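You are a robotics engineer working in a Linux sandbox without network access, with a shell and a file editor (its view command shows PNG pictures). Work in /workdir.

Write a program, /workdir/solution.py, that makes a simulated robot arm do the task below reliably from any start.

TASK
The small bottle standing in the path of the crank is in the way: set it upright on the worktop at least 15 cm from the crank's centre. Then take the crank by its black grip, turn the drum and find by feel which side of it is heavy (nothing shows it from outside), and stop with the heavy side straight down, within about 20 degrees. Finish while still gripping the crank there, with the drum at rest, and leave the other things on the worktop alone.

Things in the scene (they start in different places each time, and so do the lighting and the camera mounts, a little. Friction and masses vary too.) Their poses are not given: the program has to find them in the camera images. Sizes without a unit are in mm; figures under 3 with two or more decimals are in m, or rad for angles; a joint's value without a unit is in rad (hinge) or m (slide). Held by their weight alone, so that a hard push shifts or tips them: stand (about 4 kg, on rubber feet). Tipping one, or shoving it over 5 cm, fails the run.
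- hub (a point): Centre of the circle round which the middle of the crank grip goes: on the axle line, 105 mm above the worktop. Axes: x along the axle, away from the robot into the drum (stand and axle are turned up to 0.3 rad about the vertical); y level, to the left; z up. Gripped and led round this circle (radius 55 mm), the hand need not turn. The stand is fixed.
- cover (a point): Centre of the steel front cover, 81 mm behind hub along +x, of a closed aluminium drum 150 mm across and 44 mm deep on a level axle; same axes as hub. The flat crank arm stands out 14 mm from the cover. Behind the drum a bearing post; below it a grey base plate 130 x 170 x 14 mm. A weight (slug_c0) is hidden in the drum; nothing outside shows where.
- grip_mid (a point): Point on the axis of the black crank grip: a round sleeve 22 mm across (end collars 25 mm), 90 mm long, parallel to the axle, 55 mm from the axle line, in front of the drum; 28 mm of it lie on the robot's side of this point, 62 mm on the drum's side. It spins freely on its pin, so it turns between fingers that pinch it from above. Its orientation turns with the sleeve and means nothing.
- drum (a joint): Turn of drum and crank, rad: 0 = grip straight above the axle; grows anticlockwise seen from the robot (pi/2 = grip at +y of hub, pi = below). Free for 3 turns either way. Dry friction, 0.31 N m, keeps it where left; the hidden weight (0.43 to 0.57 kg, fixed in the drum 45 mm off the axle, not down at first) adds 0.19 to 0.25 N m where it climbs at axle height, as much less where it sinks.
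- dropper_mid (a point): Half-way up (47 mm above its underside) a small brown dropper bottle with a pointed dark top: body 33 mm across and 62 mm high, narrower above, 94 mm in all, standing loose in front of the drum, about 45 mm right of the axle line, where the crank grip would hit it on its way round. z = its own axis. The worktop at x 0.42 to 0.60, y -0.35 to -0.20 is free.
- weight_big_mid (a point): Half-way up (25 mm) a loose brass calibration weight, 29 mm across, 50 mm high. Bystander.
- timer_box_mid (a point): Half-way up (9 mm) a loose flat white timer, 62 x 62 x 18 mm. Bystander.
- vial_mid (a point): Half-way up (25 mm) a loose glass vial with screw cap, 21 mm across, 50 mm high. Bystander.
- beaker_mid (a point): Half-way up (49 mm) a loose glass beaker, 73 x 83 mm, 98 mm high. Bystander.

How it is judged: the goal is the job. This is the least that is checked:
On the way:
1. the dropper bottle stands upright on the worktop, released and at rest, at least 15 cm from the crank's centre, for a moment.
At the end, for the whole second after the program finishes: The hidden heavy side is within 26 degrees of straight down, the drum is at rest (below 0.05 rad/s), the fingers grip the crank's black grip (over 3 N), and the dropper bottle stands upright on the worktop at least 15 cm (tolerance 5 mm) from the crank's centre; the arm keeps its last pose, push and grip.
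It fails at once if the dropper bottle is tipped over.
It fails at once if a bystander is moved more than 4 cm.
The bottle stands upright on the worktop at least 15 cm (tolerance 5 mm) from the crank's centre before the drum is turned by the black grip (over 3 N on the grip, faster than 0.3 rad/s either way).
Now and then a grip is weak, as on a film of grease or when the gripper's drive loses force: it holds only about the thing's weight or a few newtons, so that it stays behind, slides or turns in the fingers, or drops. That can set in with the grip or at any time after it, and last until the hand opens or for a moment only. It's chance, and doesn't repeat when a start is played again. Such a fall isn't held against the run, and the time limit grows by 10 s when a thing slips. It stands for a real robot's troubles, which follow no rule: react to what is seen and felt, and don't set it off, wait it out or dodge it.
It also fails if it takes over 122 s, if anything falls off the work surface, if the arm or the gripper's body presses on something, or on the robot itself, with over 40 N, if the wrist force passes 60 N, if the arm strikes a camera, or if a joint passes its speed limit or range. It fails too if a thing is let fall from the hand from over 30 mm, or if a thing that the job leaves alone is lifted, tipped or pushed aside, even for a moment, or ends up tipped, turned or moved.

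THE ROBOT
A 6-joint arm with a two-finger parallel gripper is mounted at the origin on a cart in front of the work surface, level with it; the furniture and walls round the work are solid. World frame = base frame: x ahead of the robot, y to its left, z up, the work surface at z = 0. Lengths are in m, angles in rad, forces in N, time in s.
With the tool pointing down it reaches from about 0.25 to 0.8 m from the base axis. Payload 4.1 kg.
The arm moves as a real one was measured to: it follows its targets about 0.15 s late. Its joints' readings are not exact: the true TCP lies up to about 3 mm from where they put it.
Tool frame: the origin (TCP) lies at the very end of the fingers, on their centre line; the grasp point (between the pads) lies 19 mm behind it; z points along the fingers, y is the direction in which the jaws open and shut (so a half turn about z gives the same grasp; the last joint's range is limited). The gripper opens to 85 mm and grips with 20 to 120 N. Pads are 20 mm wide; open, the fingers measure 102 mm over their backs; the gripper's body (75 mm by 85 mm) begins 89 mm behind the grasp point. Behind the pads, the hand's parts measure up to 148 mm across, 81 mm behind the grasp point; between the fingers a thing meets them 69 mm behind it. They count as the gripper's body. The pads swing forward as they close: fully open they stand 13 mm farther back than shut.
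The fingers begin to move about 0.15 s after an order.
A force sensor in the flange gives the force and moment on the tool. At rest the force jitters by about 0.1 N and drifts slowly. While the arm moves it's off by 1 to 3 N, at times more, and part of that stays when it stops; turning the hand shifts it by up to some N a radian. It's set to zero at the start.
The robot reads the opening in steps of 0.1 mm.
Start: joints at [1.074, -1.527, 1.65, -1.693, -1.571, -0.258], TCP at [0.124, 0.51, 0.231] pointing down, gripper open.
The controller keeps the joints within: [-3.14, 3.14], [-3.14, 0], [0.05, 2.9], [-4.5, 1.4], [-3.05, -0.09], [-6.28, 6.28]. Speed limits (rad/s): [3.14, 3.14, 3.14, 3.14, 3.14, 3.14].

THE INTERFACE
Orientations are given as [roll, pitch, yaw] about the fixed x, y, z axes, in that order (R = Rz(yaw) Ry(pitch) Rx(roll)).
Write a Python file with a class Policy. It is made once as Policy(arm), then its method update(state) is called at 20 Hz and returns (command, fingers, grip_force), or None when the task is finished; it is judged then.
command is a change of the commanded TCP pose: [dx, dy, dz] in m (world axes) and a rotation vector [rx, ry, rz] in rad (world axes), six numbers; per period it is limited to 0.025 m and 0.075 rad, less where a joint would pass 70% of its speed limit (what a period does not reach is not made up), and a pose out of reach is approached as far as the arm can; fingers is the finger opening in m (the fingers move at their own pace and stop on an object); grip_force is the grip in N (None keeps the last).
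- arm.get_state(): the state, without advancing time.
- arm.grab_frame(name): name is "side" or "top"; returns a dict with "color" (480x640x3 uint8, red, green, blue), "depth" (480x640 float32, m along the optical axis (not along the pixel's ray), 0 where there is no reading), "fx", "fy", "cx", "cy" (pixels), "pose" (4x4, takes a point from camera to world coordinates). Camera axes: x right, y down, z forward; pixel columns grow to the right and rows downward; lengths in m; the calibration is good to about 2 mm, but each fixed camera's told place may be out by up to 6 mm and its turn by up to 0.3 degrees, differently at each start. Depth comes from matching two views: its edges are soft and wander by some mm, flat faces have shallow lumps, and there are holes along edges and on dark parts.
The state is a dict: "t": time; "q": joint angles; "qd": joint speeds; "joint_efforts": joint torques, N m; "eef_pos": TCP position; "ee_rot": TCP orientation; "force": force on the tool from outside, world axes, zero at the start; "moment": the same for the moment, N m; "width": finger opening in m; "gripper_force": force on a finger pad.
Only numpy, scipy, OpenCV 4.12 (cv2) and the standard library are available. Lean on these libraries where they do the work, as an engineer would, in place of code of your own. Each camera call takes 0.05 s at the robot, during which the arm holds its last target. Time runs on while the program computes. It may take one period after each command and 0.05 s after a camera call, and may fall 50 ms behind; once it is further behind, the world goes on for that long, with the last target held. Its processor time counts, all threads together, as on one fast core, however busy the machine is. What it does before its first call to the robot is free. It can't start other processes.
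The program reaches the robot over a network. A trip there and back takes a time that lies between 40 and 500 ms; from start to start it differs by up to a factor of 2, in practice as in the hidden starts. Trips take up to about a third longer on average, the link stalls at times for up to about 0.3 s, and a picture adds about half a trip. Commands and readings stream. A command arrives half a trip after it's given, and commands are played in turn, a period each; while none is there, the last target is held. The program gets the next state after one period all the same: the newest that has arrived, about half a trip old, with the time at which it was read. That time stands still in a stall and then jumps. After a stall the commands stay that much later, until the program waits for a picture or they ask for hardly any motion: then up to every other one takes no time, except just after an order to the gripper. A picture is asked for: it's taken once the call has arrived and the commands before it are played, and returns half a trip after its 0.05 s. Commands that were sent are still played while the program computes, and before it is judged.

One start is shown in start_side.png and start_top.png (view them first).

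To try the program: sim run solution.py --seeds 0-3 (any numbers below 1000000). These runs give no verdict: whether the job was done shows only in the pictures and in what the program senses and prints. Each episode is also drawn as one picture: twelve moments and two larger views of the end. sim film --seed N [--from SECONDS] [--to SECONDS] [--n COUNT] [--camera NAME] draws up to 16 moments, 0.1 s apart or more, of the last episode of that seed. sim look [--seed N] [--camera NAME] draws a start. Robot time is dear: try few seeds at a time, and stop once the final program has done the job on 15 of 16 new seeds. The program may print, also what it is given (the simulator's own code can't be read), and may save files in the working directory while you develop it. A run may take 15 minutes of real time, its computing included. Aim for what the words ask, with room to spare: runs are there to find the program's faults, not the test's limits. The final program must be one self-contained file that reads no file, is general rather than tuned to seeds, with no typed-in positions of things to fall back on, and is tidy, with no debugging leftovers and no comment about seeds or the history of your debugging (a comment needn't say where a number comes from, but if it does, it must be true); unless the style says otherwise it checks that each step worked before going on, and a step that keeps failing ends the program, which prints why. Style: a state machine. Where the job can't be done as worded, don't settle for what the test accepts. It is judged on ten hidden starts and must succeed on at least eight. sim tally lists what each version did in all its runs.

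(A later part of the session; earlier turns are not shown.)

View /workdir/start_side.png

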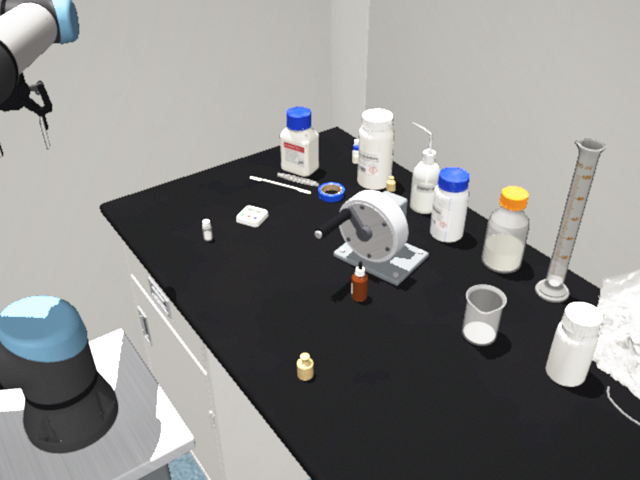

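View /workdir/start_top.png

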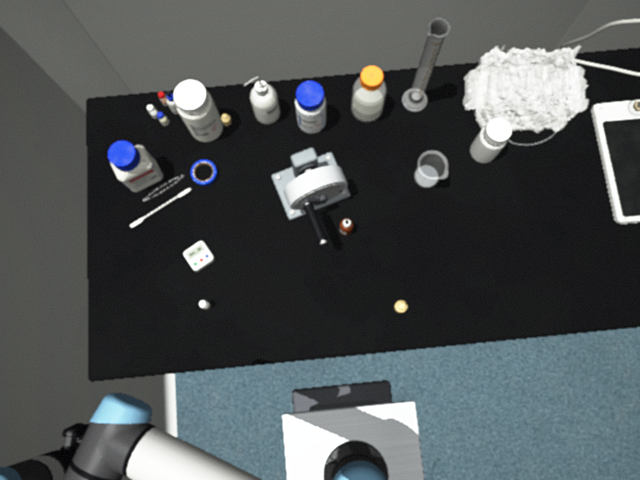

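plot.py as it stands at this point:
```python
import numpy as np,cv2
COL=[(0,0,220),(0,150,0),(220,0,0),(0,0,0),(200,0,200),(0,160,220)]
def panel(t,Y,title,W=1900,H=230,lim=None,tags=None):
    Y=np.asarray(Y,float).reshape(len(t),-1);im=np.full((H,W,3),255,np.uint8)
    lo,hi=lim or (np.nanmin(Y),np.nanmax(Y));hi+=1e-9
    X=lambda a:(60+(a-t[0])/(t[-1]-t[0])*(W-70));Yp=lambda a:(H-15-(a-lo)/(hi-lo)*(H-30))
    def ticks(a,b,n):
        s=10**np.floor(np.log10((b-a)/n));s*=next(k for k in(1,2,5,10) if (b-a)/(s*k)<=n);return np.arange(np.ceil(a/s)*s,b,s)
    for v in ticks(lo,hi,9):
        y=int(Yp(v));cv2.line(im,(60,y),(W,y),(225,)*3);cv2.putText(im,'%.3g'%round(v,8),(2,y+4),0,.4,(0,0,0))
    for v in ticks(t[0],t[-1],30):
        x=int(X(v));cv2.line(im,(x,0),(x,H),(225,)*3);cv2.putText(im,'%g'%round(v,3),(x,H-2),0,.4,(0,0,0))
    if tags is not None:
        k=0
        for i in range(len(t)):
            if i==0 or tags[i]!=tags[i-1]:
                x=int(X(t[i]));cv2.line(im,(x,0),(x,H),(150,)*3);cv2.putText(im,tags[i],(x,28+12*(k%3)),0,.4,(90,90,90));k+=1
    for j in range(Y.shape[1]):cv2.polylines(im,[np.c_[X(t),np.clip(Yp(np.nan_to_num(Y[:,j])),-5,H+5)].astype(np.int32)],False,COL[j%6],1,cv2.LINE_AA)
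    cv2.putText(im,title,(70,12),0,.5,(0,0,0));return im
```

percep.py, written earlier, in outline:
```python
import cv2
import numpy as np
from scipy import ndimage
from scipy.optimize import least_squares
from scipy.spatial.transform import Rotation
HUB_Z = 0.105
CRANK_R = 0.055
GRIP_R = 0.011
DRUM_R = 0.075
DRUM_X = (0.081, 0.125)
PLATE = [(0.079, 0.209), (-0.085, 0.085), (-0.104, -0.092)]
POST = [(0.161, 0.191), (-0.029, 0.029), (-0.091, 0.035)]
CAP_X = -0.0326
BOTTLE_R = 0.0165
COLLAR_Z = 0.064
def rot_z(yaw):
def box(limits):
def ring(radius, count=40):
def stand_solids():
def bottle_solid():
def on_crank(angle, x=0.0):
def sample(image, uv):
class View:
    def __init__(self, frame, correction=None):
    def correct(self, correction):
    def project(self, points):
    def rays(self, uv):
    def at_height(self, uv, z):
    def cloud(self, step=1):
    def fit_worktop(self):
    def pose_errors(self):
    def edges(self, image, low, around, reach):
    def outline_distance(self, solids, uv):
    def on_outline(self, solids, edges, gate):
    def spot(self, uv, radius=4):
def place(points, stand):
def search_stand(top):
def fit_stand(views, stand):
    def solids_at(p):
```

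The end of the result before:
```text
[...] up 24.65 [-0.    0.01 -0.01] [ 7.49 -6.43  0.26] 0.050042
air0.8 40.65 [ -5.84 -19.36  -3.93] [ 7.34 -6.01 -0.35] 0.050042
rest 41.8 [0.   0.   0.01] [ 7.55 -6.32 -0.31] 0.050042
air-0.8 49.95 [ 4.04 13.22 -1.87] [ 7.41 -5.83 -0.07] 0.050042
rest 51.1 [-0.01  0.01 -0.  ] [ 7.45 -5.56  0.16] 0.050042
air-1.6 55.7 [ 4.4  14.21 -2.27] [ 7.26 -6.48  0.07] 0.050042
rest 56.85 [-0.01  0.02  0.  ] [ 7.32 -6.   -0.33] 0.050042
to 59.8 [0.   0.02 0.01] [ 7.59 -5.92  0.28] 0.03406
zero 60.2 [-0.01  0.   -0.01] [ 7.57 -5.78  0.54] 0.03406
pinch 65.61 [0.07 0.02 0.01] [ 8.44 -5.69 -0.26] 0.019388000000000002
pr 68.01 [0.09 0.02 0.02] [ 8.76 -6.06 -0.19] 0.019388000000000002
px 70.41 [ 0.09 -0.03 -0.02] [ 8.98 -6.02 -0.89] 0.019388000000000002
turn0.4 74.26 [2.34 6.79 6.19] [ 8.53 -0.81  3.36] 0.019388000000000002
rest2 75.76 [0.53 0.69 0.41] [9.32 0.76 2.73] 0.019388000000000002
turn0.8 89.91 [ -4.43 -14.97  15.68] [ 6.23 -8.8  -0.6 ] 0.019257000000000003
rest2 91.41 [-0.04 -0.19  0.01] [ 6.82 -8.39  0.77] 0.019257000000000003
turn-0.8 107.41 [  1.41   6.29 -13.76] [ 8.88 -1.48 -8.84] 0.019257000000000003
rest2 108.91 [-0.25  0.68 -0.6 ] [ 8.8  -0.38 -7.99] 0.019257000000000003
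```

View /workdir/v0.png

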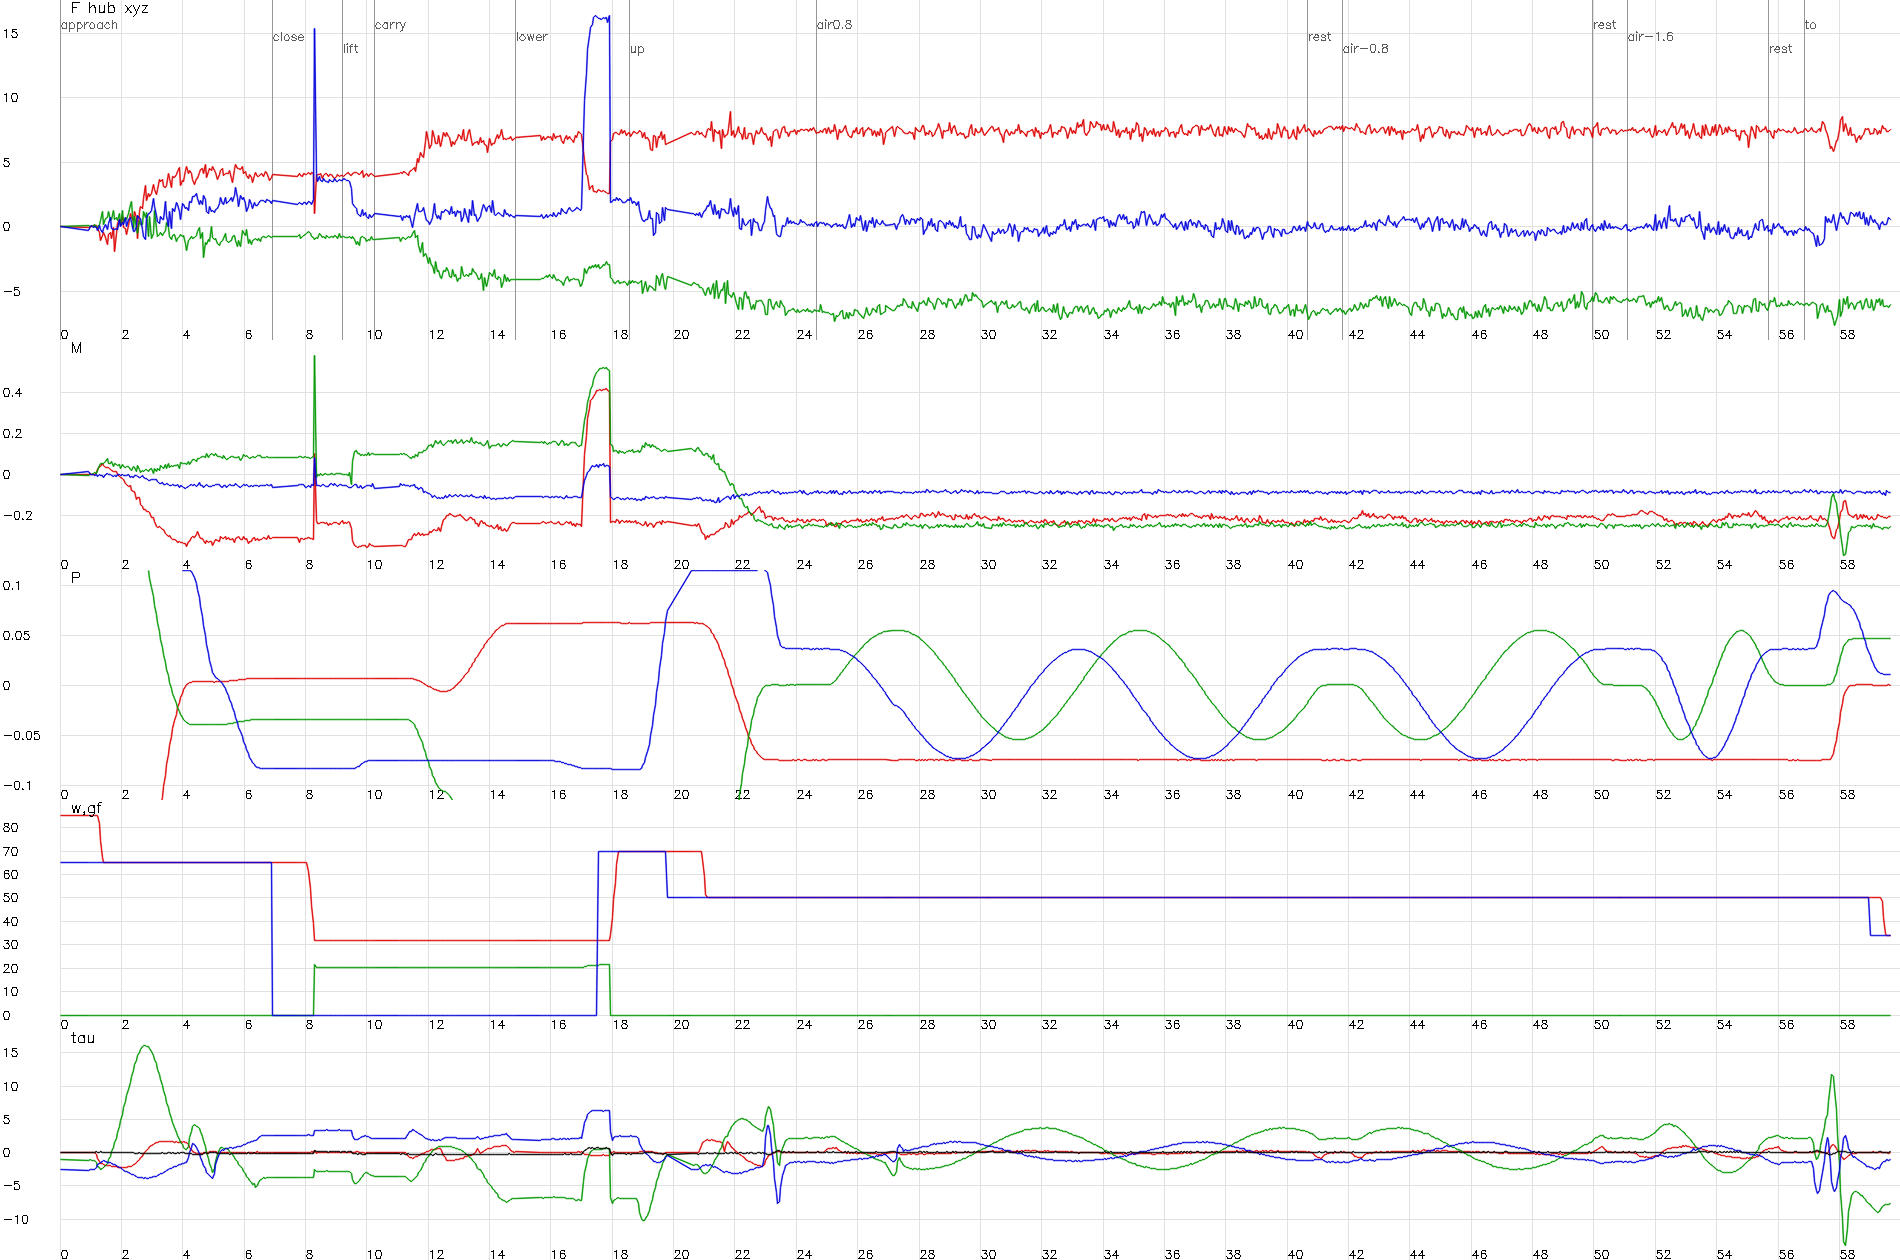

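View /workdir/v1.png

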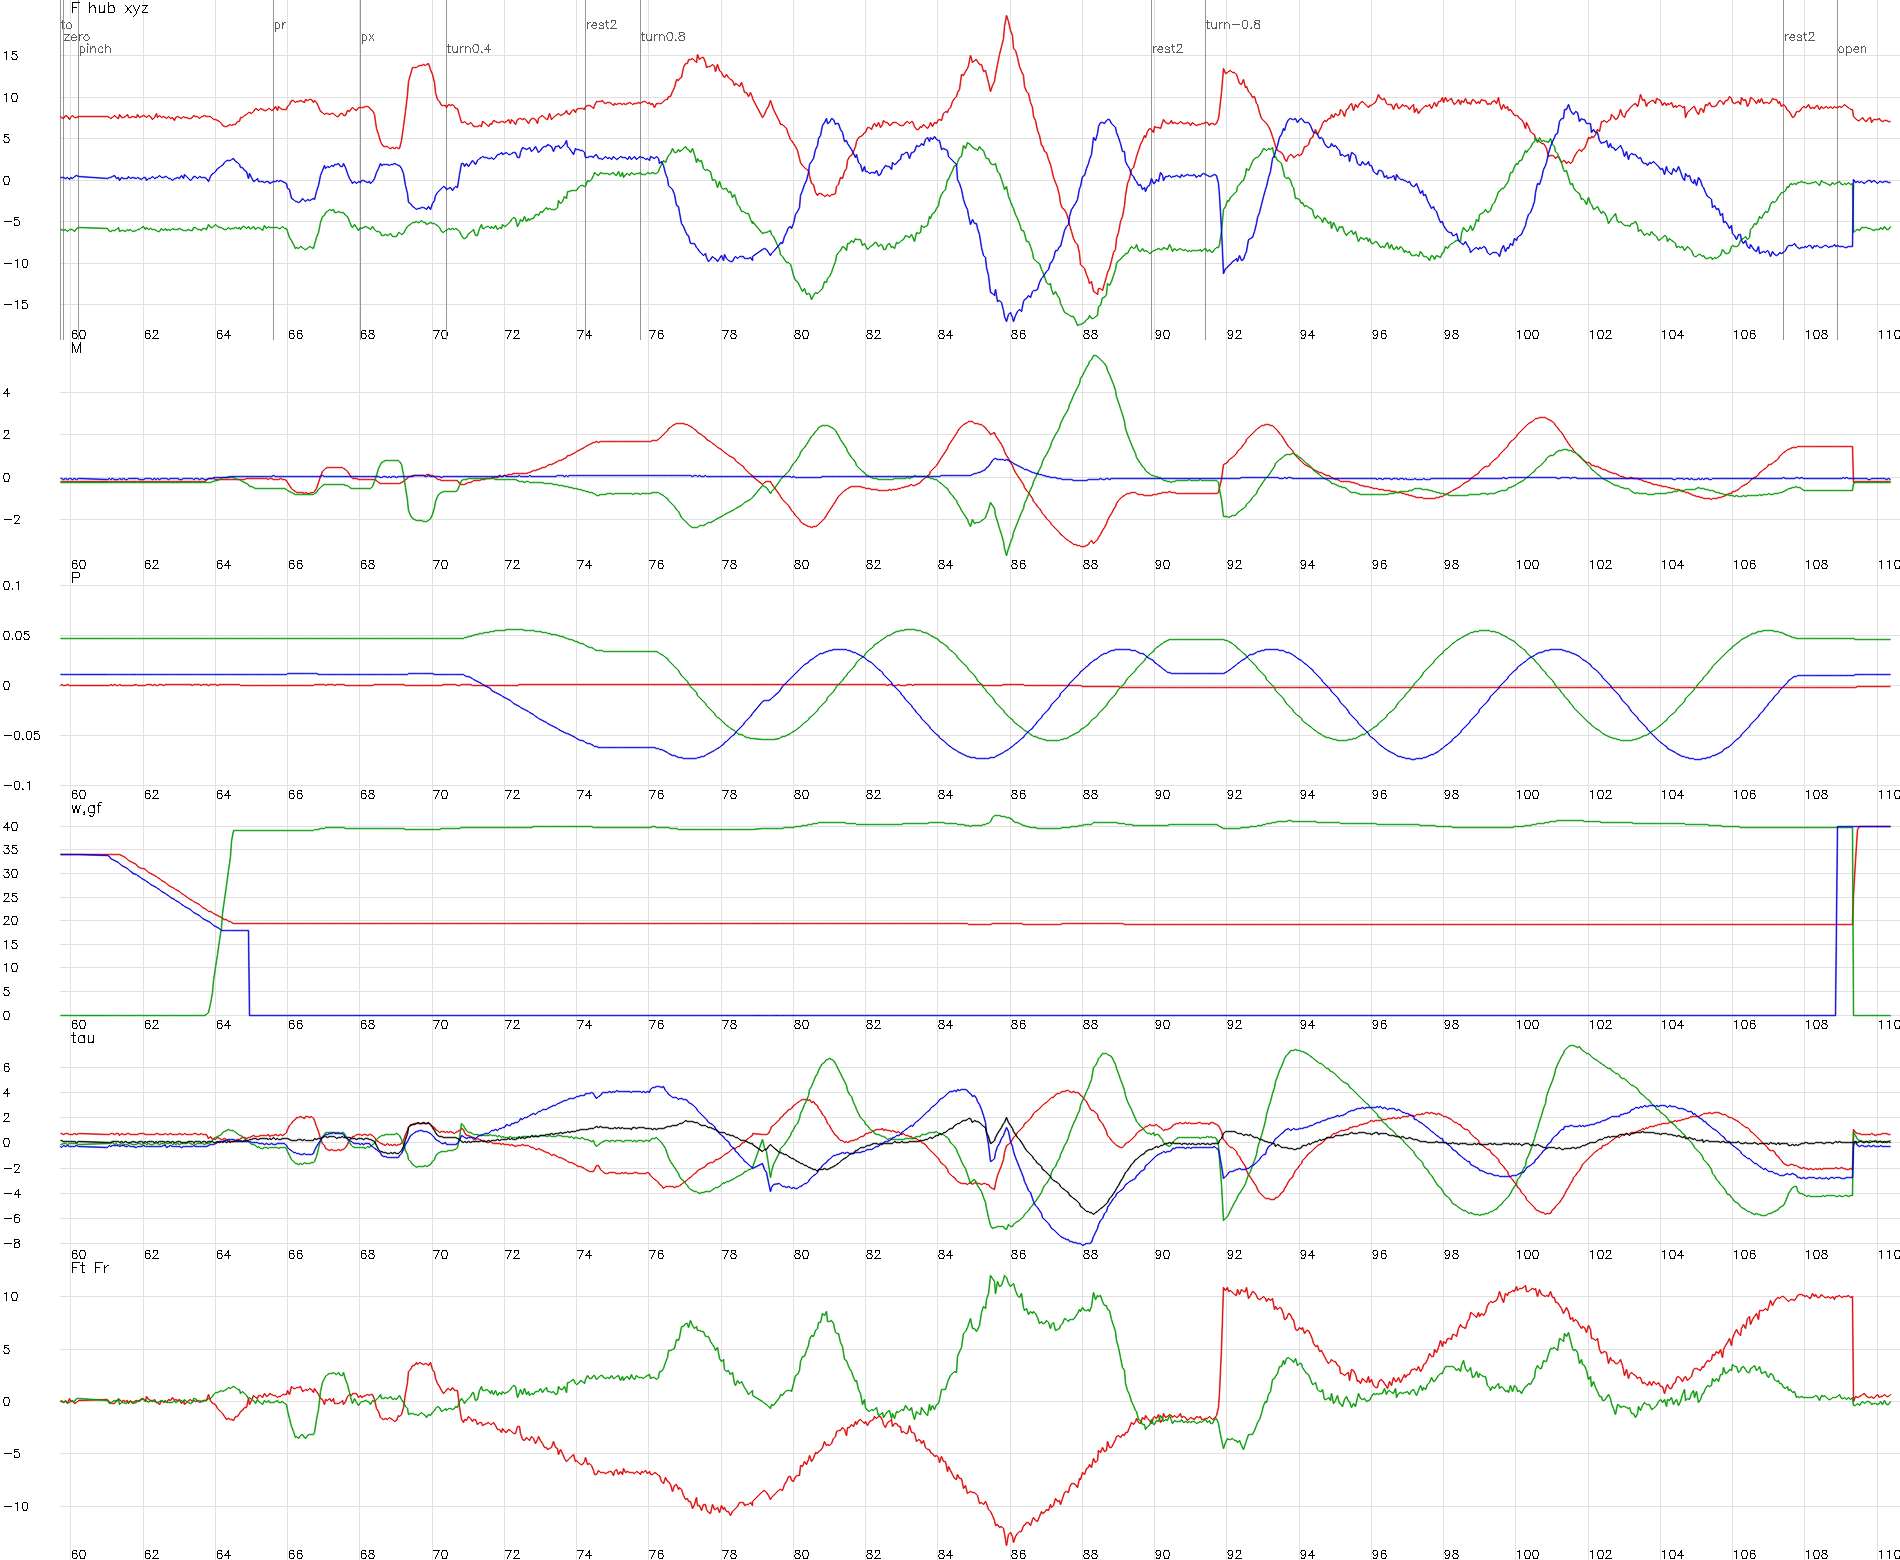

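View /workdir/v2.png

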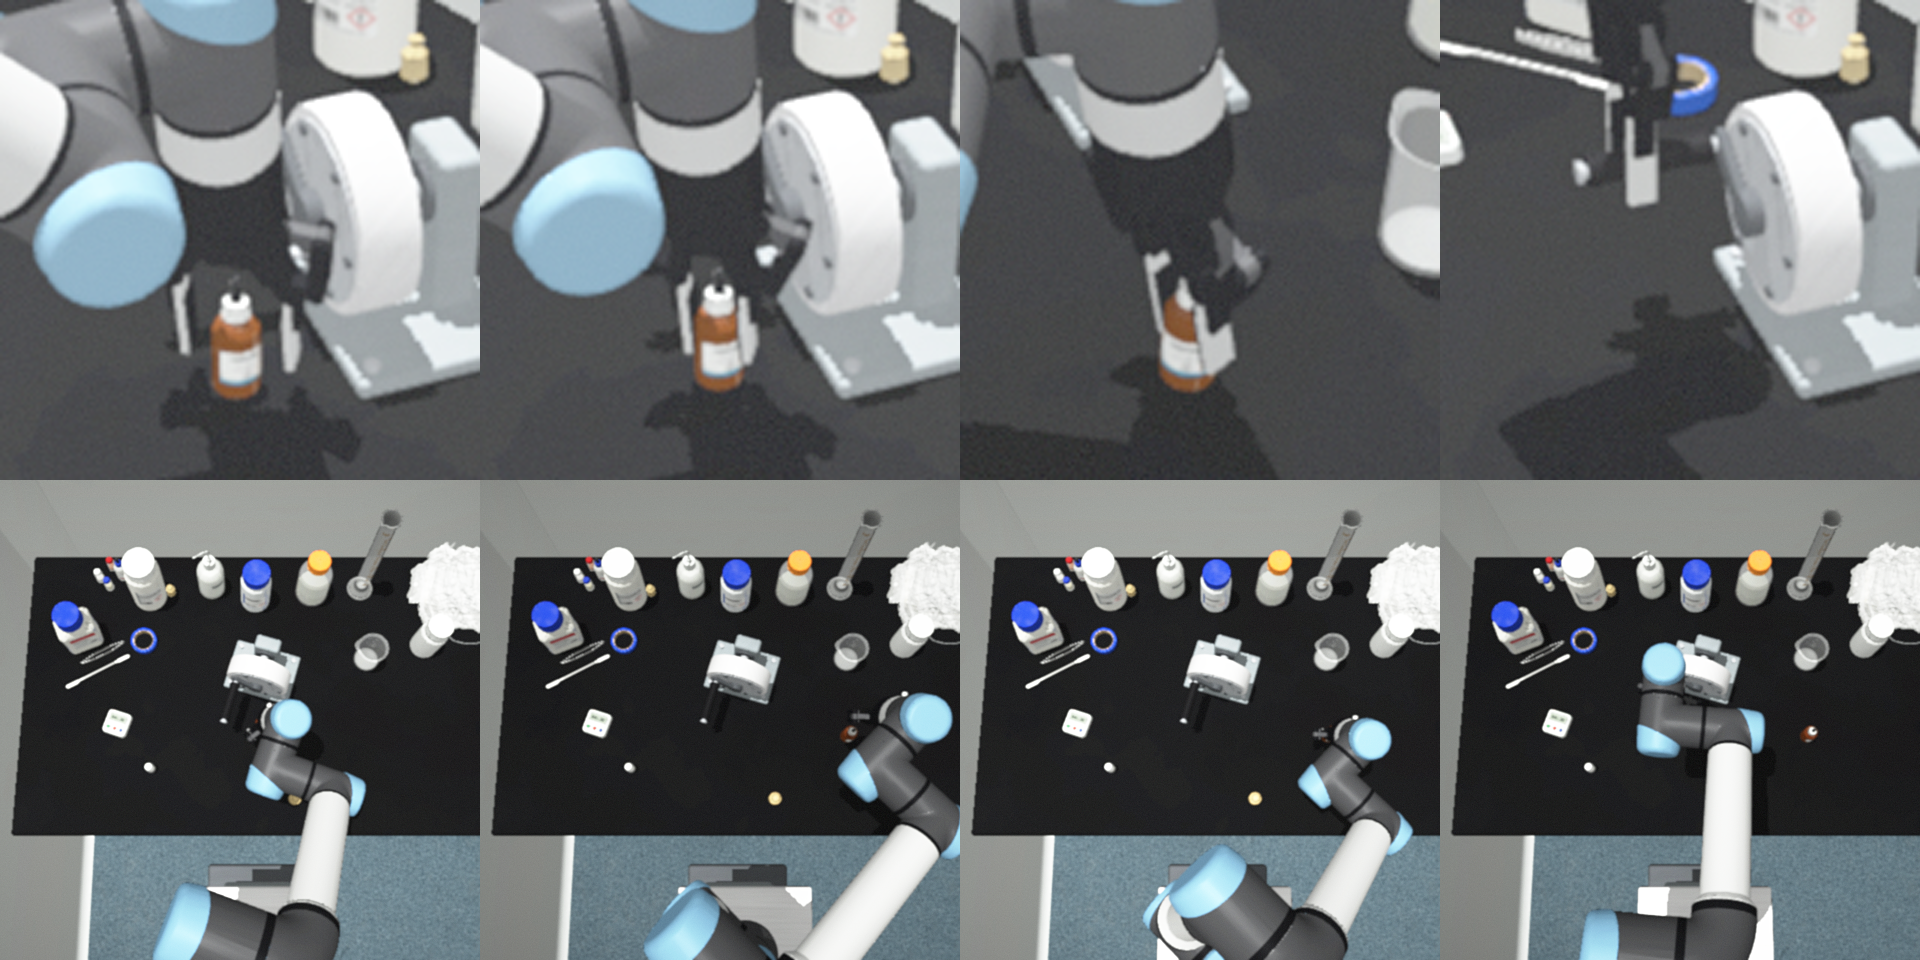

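```bash
cd /workdir; cat > a2.py <<'E'
from plot import *;from percep import *;import pickle,sys
np.set_printoptions(precision=3,suppress=True,linewidth=200)
log,pics,info=pickle.load(open(sys.argv[1],'rb'))
G=lambda k:np.array([l[k] for l in log]);t=G('t');tag=G('tag');A=rot_z(info['stand'][2])
F=G('force')@A;P=G('eef_pos');q=G('q');qd=G('qd');tau=G('joint_efforts')
Q=(P+[0,0,.019]-place(np.zeros(3),info['stand']))@A;th=np.unwrap(np.arctan2(Q[:,1],Q[:,2]));w=np.gradient(ndimage.gaussian_filter1d(th,2),.05)
def fit(m,y):
    X=np.c_[np.ones(m.sum()),np.sin(th[m]),np.cos(th[m])];c=np.linalg.lstsq(X,y[m],rcond=None)[0];return c,(y[m]-X@c).std(0)
for k in('air0.8','air-0.8','air-1.6'):
    m=(tag==k)&(abs(w)>.7);print(k,*fit(m,F),sep='\n')
z=tag=='zero';F0=F[z].mean(0);print('zero',F0,'open',F[-10:].mean(0))
g=lambda s:((tau[s,1]-tau[s,2])/np.cos(q[s,1])).mean()
h=lambda s:((tau[s,2]-tau[s,3])/np.cos(q[s,1]+q[s,2])).mean()
for s in(z,tag=='air0.8',tag=='air-0.8',slice(-10,None)):print(g(s),h(s),tau[s].mean(0))
a,b=g(z),h(z);t4=tau[z,3].mean()
ext=tau-tau[z].mean(0)*[1,0,0,0,1,1];ext[:,3]-=t4;ext[:,2]-=t4+b*np.cos(q[:,1]+q[:,2]);ext[:,1]-=t4+b*np.cos(q[:,1]+q[:,2])+a*np.cos(q[:,1])
m=(abs(w)>.3)&np.char.startswith(tag,'turn')
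Ft=(F-F0)[:,1]*np.cos(th)-(F-F0)[:,2]*np.sin(th)
Fj=-(ext*qd).sum(1)/np.where(abs(w)>.2,w,np.nan)/.055
for k in('air0.8','air-0.8','turn0.8','turn-0.8'):
    m=(tag==k)&(abs(w)>.7)
    for y in(Ft,Fj):
        c,s=fit(m,y);print(k,c,round(s,2),'amp',np.hypot(*c[1:]).round(2),'down',np.degrees(np.arctan2(c[2],-c[1])).round(1))
sl=t>24
cv2.imwrite('v0.png',np.vstack([panel(t[sl],np.c_[Ft,Fj][sl],'Ft Fj',H=500,lim=(-14,14),tags=tag[sl]),panel(t[sl],ext[sl],'ext',H=400,lim=(-2,2))]))
E
python3 a2.py data/exp_5514.pkl
```

View /workdir/v0.png

```text
air0.8
[[ 7.392 -6.234  0.027]
 [ 0.036 -0.067  0.44 ]
 [ 0.033 -0.401  0.047]]
[0.314 0.296 0.332]
air-0.8
[[ 7.409 -6.211 -0.016]
 [ 0.044  0.058 -0.402]
 [ 0.068  0.448  0.128]]
[0.271 0.33  0.286]
air-1.6
[[ 7.384 -6.311  0.003]
 [-0.075  0.072 -0.508]
 [-0.014  0.332  0.134]]
[0.345 0.343 0.402]
zero [ 7.586 -5.99   0.331] open [ 7.227 -5.844 -0.201]
-45.34335932257526 -20.56469196527636 [  0.008 -31.561 -21.439  -2.506   0.003  -0.007]
-49.31711707727352 -20.59455661532774 [  0.015 -23.294 -20.337  -2.511   0.003   0.005]
-37.656496422955335 -20.56985893920264 [ -0.029 -23.217 -20.362  -2.52    0.003  -0.002]
-45.30356850960978 -20.58967983132603 [ -0.007 -31.381 -21.454  -2.515  -0.009  -0.003]
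air0.8 [-0.421  0.286 -0.251] 0.33 amp 0.38 down -138.7
air0.8 [-0.101  0.099  0.02 ] 0.27 amp 0.1 down 168.4
air-0.8 [ 0.423  0.303 -0.234] 0.3 amp 0.38 down -142.4
air-0.8 [0.115 0.038 0.069] 0.16 amp 0.08 down 119.1
turn0.8 [-6.363  3.414  3.373] 0.57 amp 4.8 down 135.3
turn0.8 [-5.92   2.993  3.625] 0.77 amp 4.7 down 129.5
turn-0.8 [6.125 3.078 3.266] 0.32 amp 4.49 down 133.3
turn-0.8 [5.788 2.79  3.366] 0.16 amp 4.37 down 129.7
```

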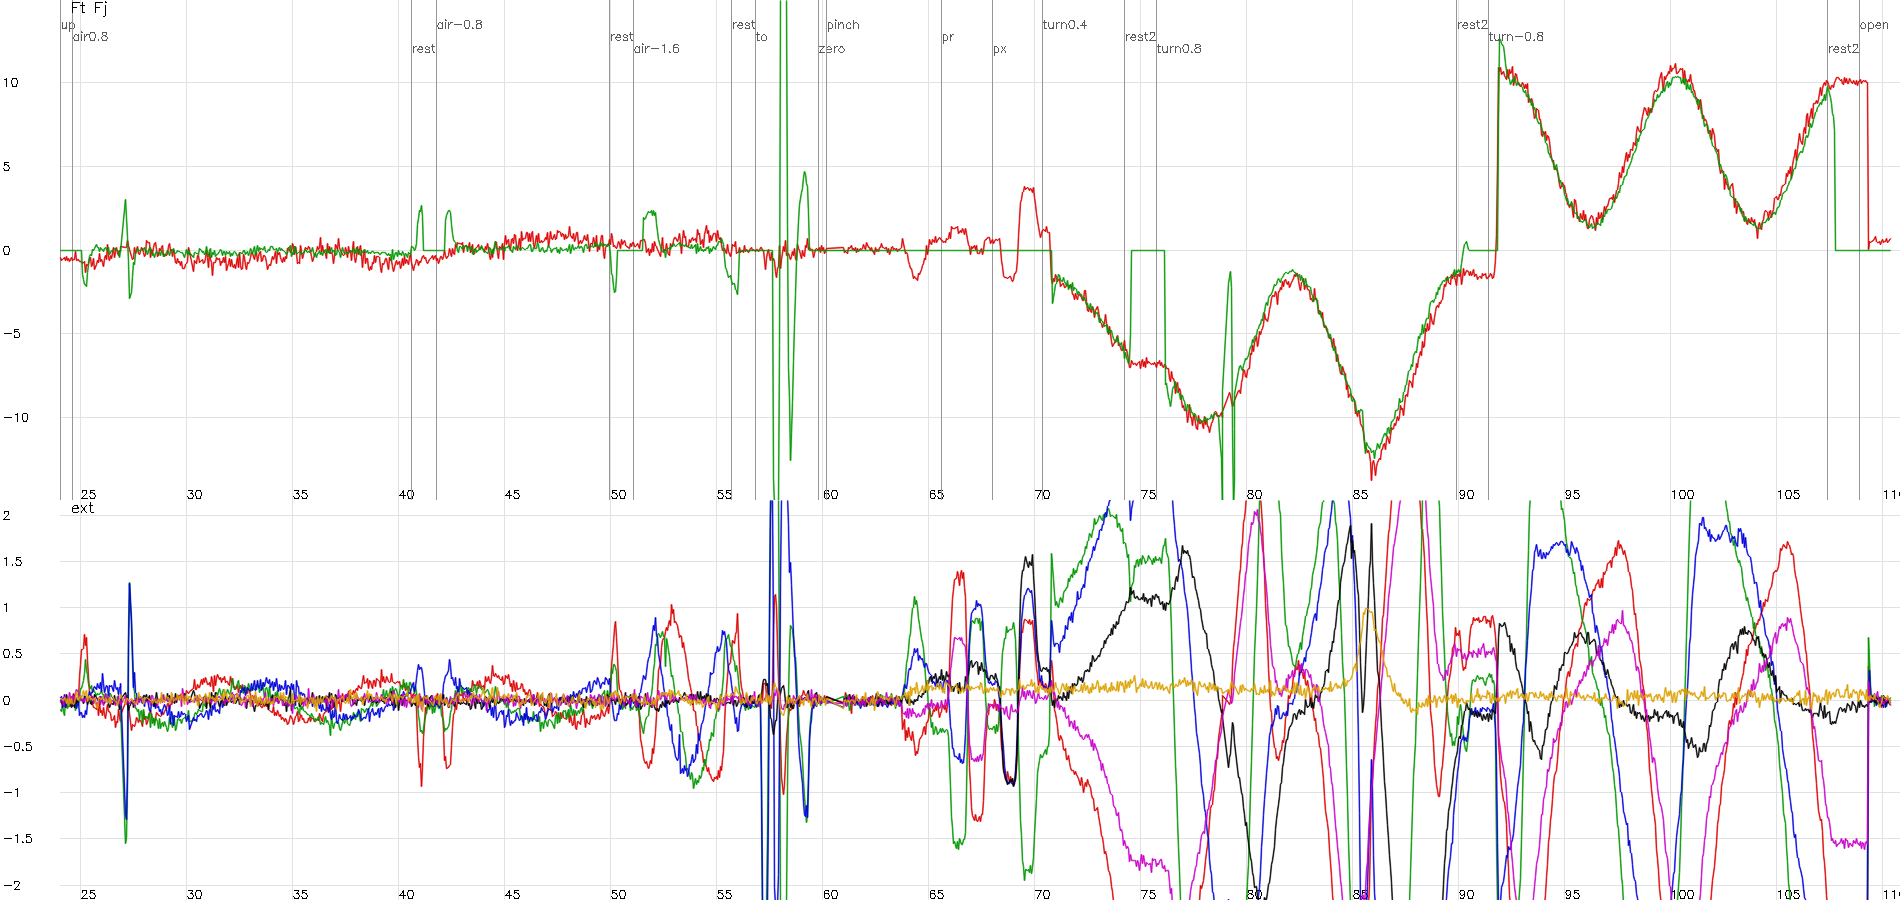

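```bash
cd /workdir; cat >> a2.py <<'E'
Fz=F-[7.39,-6.22,0]
for nm,m in(('back',(t>92.5)&(t<107)),('fwd',(t>66)&(t<84))):
    s,c=np.sin(th[m]),np.cos(th[m]);rho=(np.hypot(Q[m,1],Q[m,2])-.055)*1e3;f=Fz[m]
    X=np.c_[s,c,-f[:,1]*s,-f[:,2]*c,-f[:,0]*c];k=np.linalg.lstsq(X,rho,rcond=None)[0];print(nm,'cy cz Cyy Czz Czx',k,(rho-X@k).std(),rho.std())
    X=np.c_[s*0+1,s,c,-f];k=np.linalg.lstsq(X,Q[m,0]*1e3,rcond=None)[0];print(' x: 1 s c Cx*',k,(Q[m,0]*1e3-X@k).std())
for a,b in((66.3,66.6),(67.1,67.4),(68.7,69),(69.5,69.8),(65.3,65.6)):
    m=(t>a)&(t<b);print((Q[m].mean(0)-Q[(t>65.3)&(t<65.6)].mean(0))*1e3,Fz[m].mean(0))
m=(t>63.4)&(t<64.7);print(np.c_[t[m],G('width')[m]*1e3,G('gripper_force')[m],(F-F0)[m]])
E
python3 a2.py data/exp_5514.pkl | tail -38
cat > t3.py <<'E'
from percep import *;import pickle,glob
rows=[]
for fn in sorted(glob.glob('data/f*.pkl')):
    fr=pickle.load(open(fn,'rb'));v=View(fr['top0'])
    g=np.stack(np.meshgrid(np.arange(.8,.25,-.002),np.arange(.4,-.45,-.002),[0.02],indexing='ij'),-1)[:,:,0]
    im=cv2.remap(fr['top0']['color'][...,::-1],v.project(g).astype(np.float32),None,1).copy()
    cv2.rectangle(im,(300,100),(375,190),(0,255,0));rows.append(im)
cv2.imwrite('v0.png',np.vstack([np.hstack(rows[:3]),np.hstack(rows[3:])]))
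E
python3 t3.py
```

View /workdir/v0.png

```text
turn0.8 [-5.92   2.993  3.625] 0.77 amp 4.7 down 129.5
turn-0.8 [6.125 3.078 3.266] 0.32 amp 4.49 down 133.3
turn-0.8 [5.788 2.79  3.366] 0.16 amp 4.37 down 129.7
back cy cz Cyy Czz Czx [-0.409 -0.163  0.037  0.03  -0.012] 0.02291370250495718 0.3415455793371624
 x: 1 s c Cx* [-2.395 -0.063 -0.182  0.011 -0.019 -0.005] 0.019778332607123267
fwd cy cz Cyy Czz Czx [ 0.349 -0.089  0.072  0.051  0.014] 0.03607634244688438 0.2672659053607724
 x: 1 s c Cx* [ 0.365 -0.325 -0.109  0.042 -0.007  0.015] 0.022919871601632683
[-0.002  0.187  0.13 ] [ 2.155 -1.953 -2.465]
[ 0.028 -0.224 -0.135] [0.541 2.507 1.738]
[ 0.199  0.008 -0.079] [-3.465 -0.393  1.926]
[-0.176 -0.028  0.042] [ 6.352  1.163 -3.384]
[0. 0. 0.] [ 1.11  0.51 -0.22]
[[63.408 24.104  0.     0.149  0.335  0.077]
 [63.458 23.842  0.     0.069  0.302  0.138]
 [63.508 23.58   0.     0.07   0.046 -0.074]
 [63.558 23.318  0.    -0.1    0.052  0.144]
 [63.608 23.056  0.     0.079 -0.025 -0.02 ]
 [63.658 22.794  0.     0.045  0.121  0.031]
 [63.708 22.532  0.     0.148  0.179 -0.021]
 [63.758 22.27   0.067  0.033  0.111 -0.074]
 [63.808 22.008  0.572  0.112  0.606 -0.431]
 [63.858 21.877  2.372  0.087  0.333  0.095]
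 [63.908 21.615  4.703 -0.156  0.251  0.428]
 [63.958 21.484  7.305 -0.238  0.457  0.504]
 [64.008 21.222 10.04  -0.323  0.603  0.721]
 [64.058 21.091 12.85  -0.388  0.371  1.019]
 [64.108 20.829 15.714 -0.549  0.325  1.24 ]
 [64.158 20.698 18.616 -0.704  0.337  1.491]
 [64.208 20.436 21.551 -0.985  0.226  1.456]
 [64.258 20.305 24.513 -1.074  0.086  1.746]
 [64.308 20.174 27.509 -1.089  0.025  2.043]
 [64.358 19.912 30.538 -0.939  0.285  2.051]
 [64.408 19.781 33.604 -0.885  0.103  2.091]
 [64.458 19.519 36.698 -0.986  0.193  2.144]
 [64.508 19.388 39.109 -0.889  0.222  2.322]
 [64.558 19.388 39.091 -0.926  0.332  1.887]
 [64.608 19.388 39.078 -0.519  0.182  1.846]
 [64.658 19.388 39.065 -0.467  0.32   1.613]]
```

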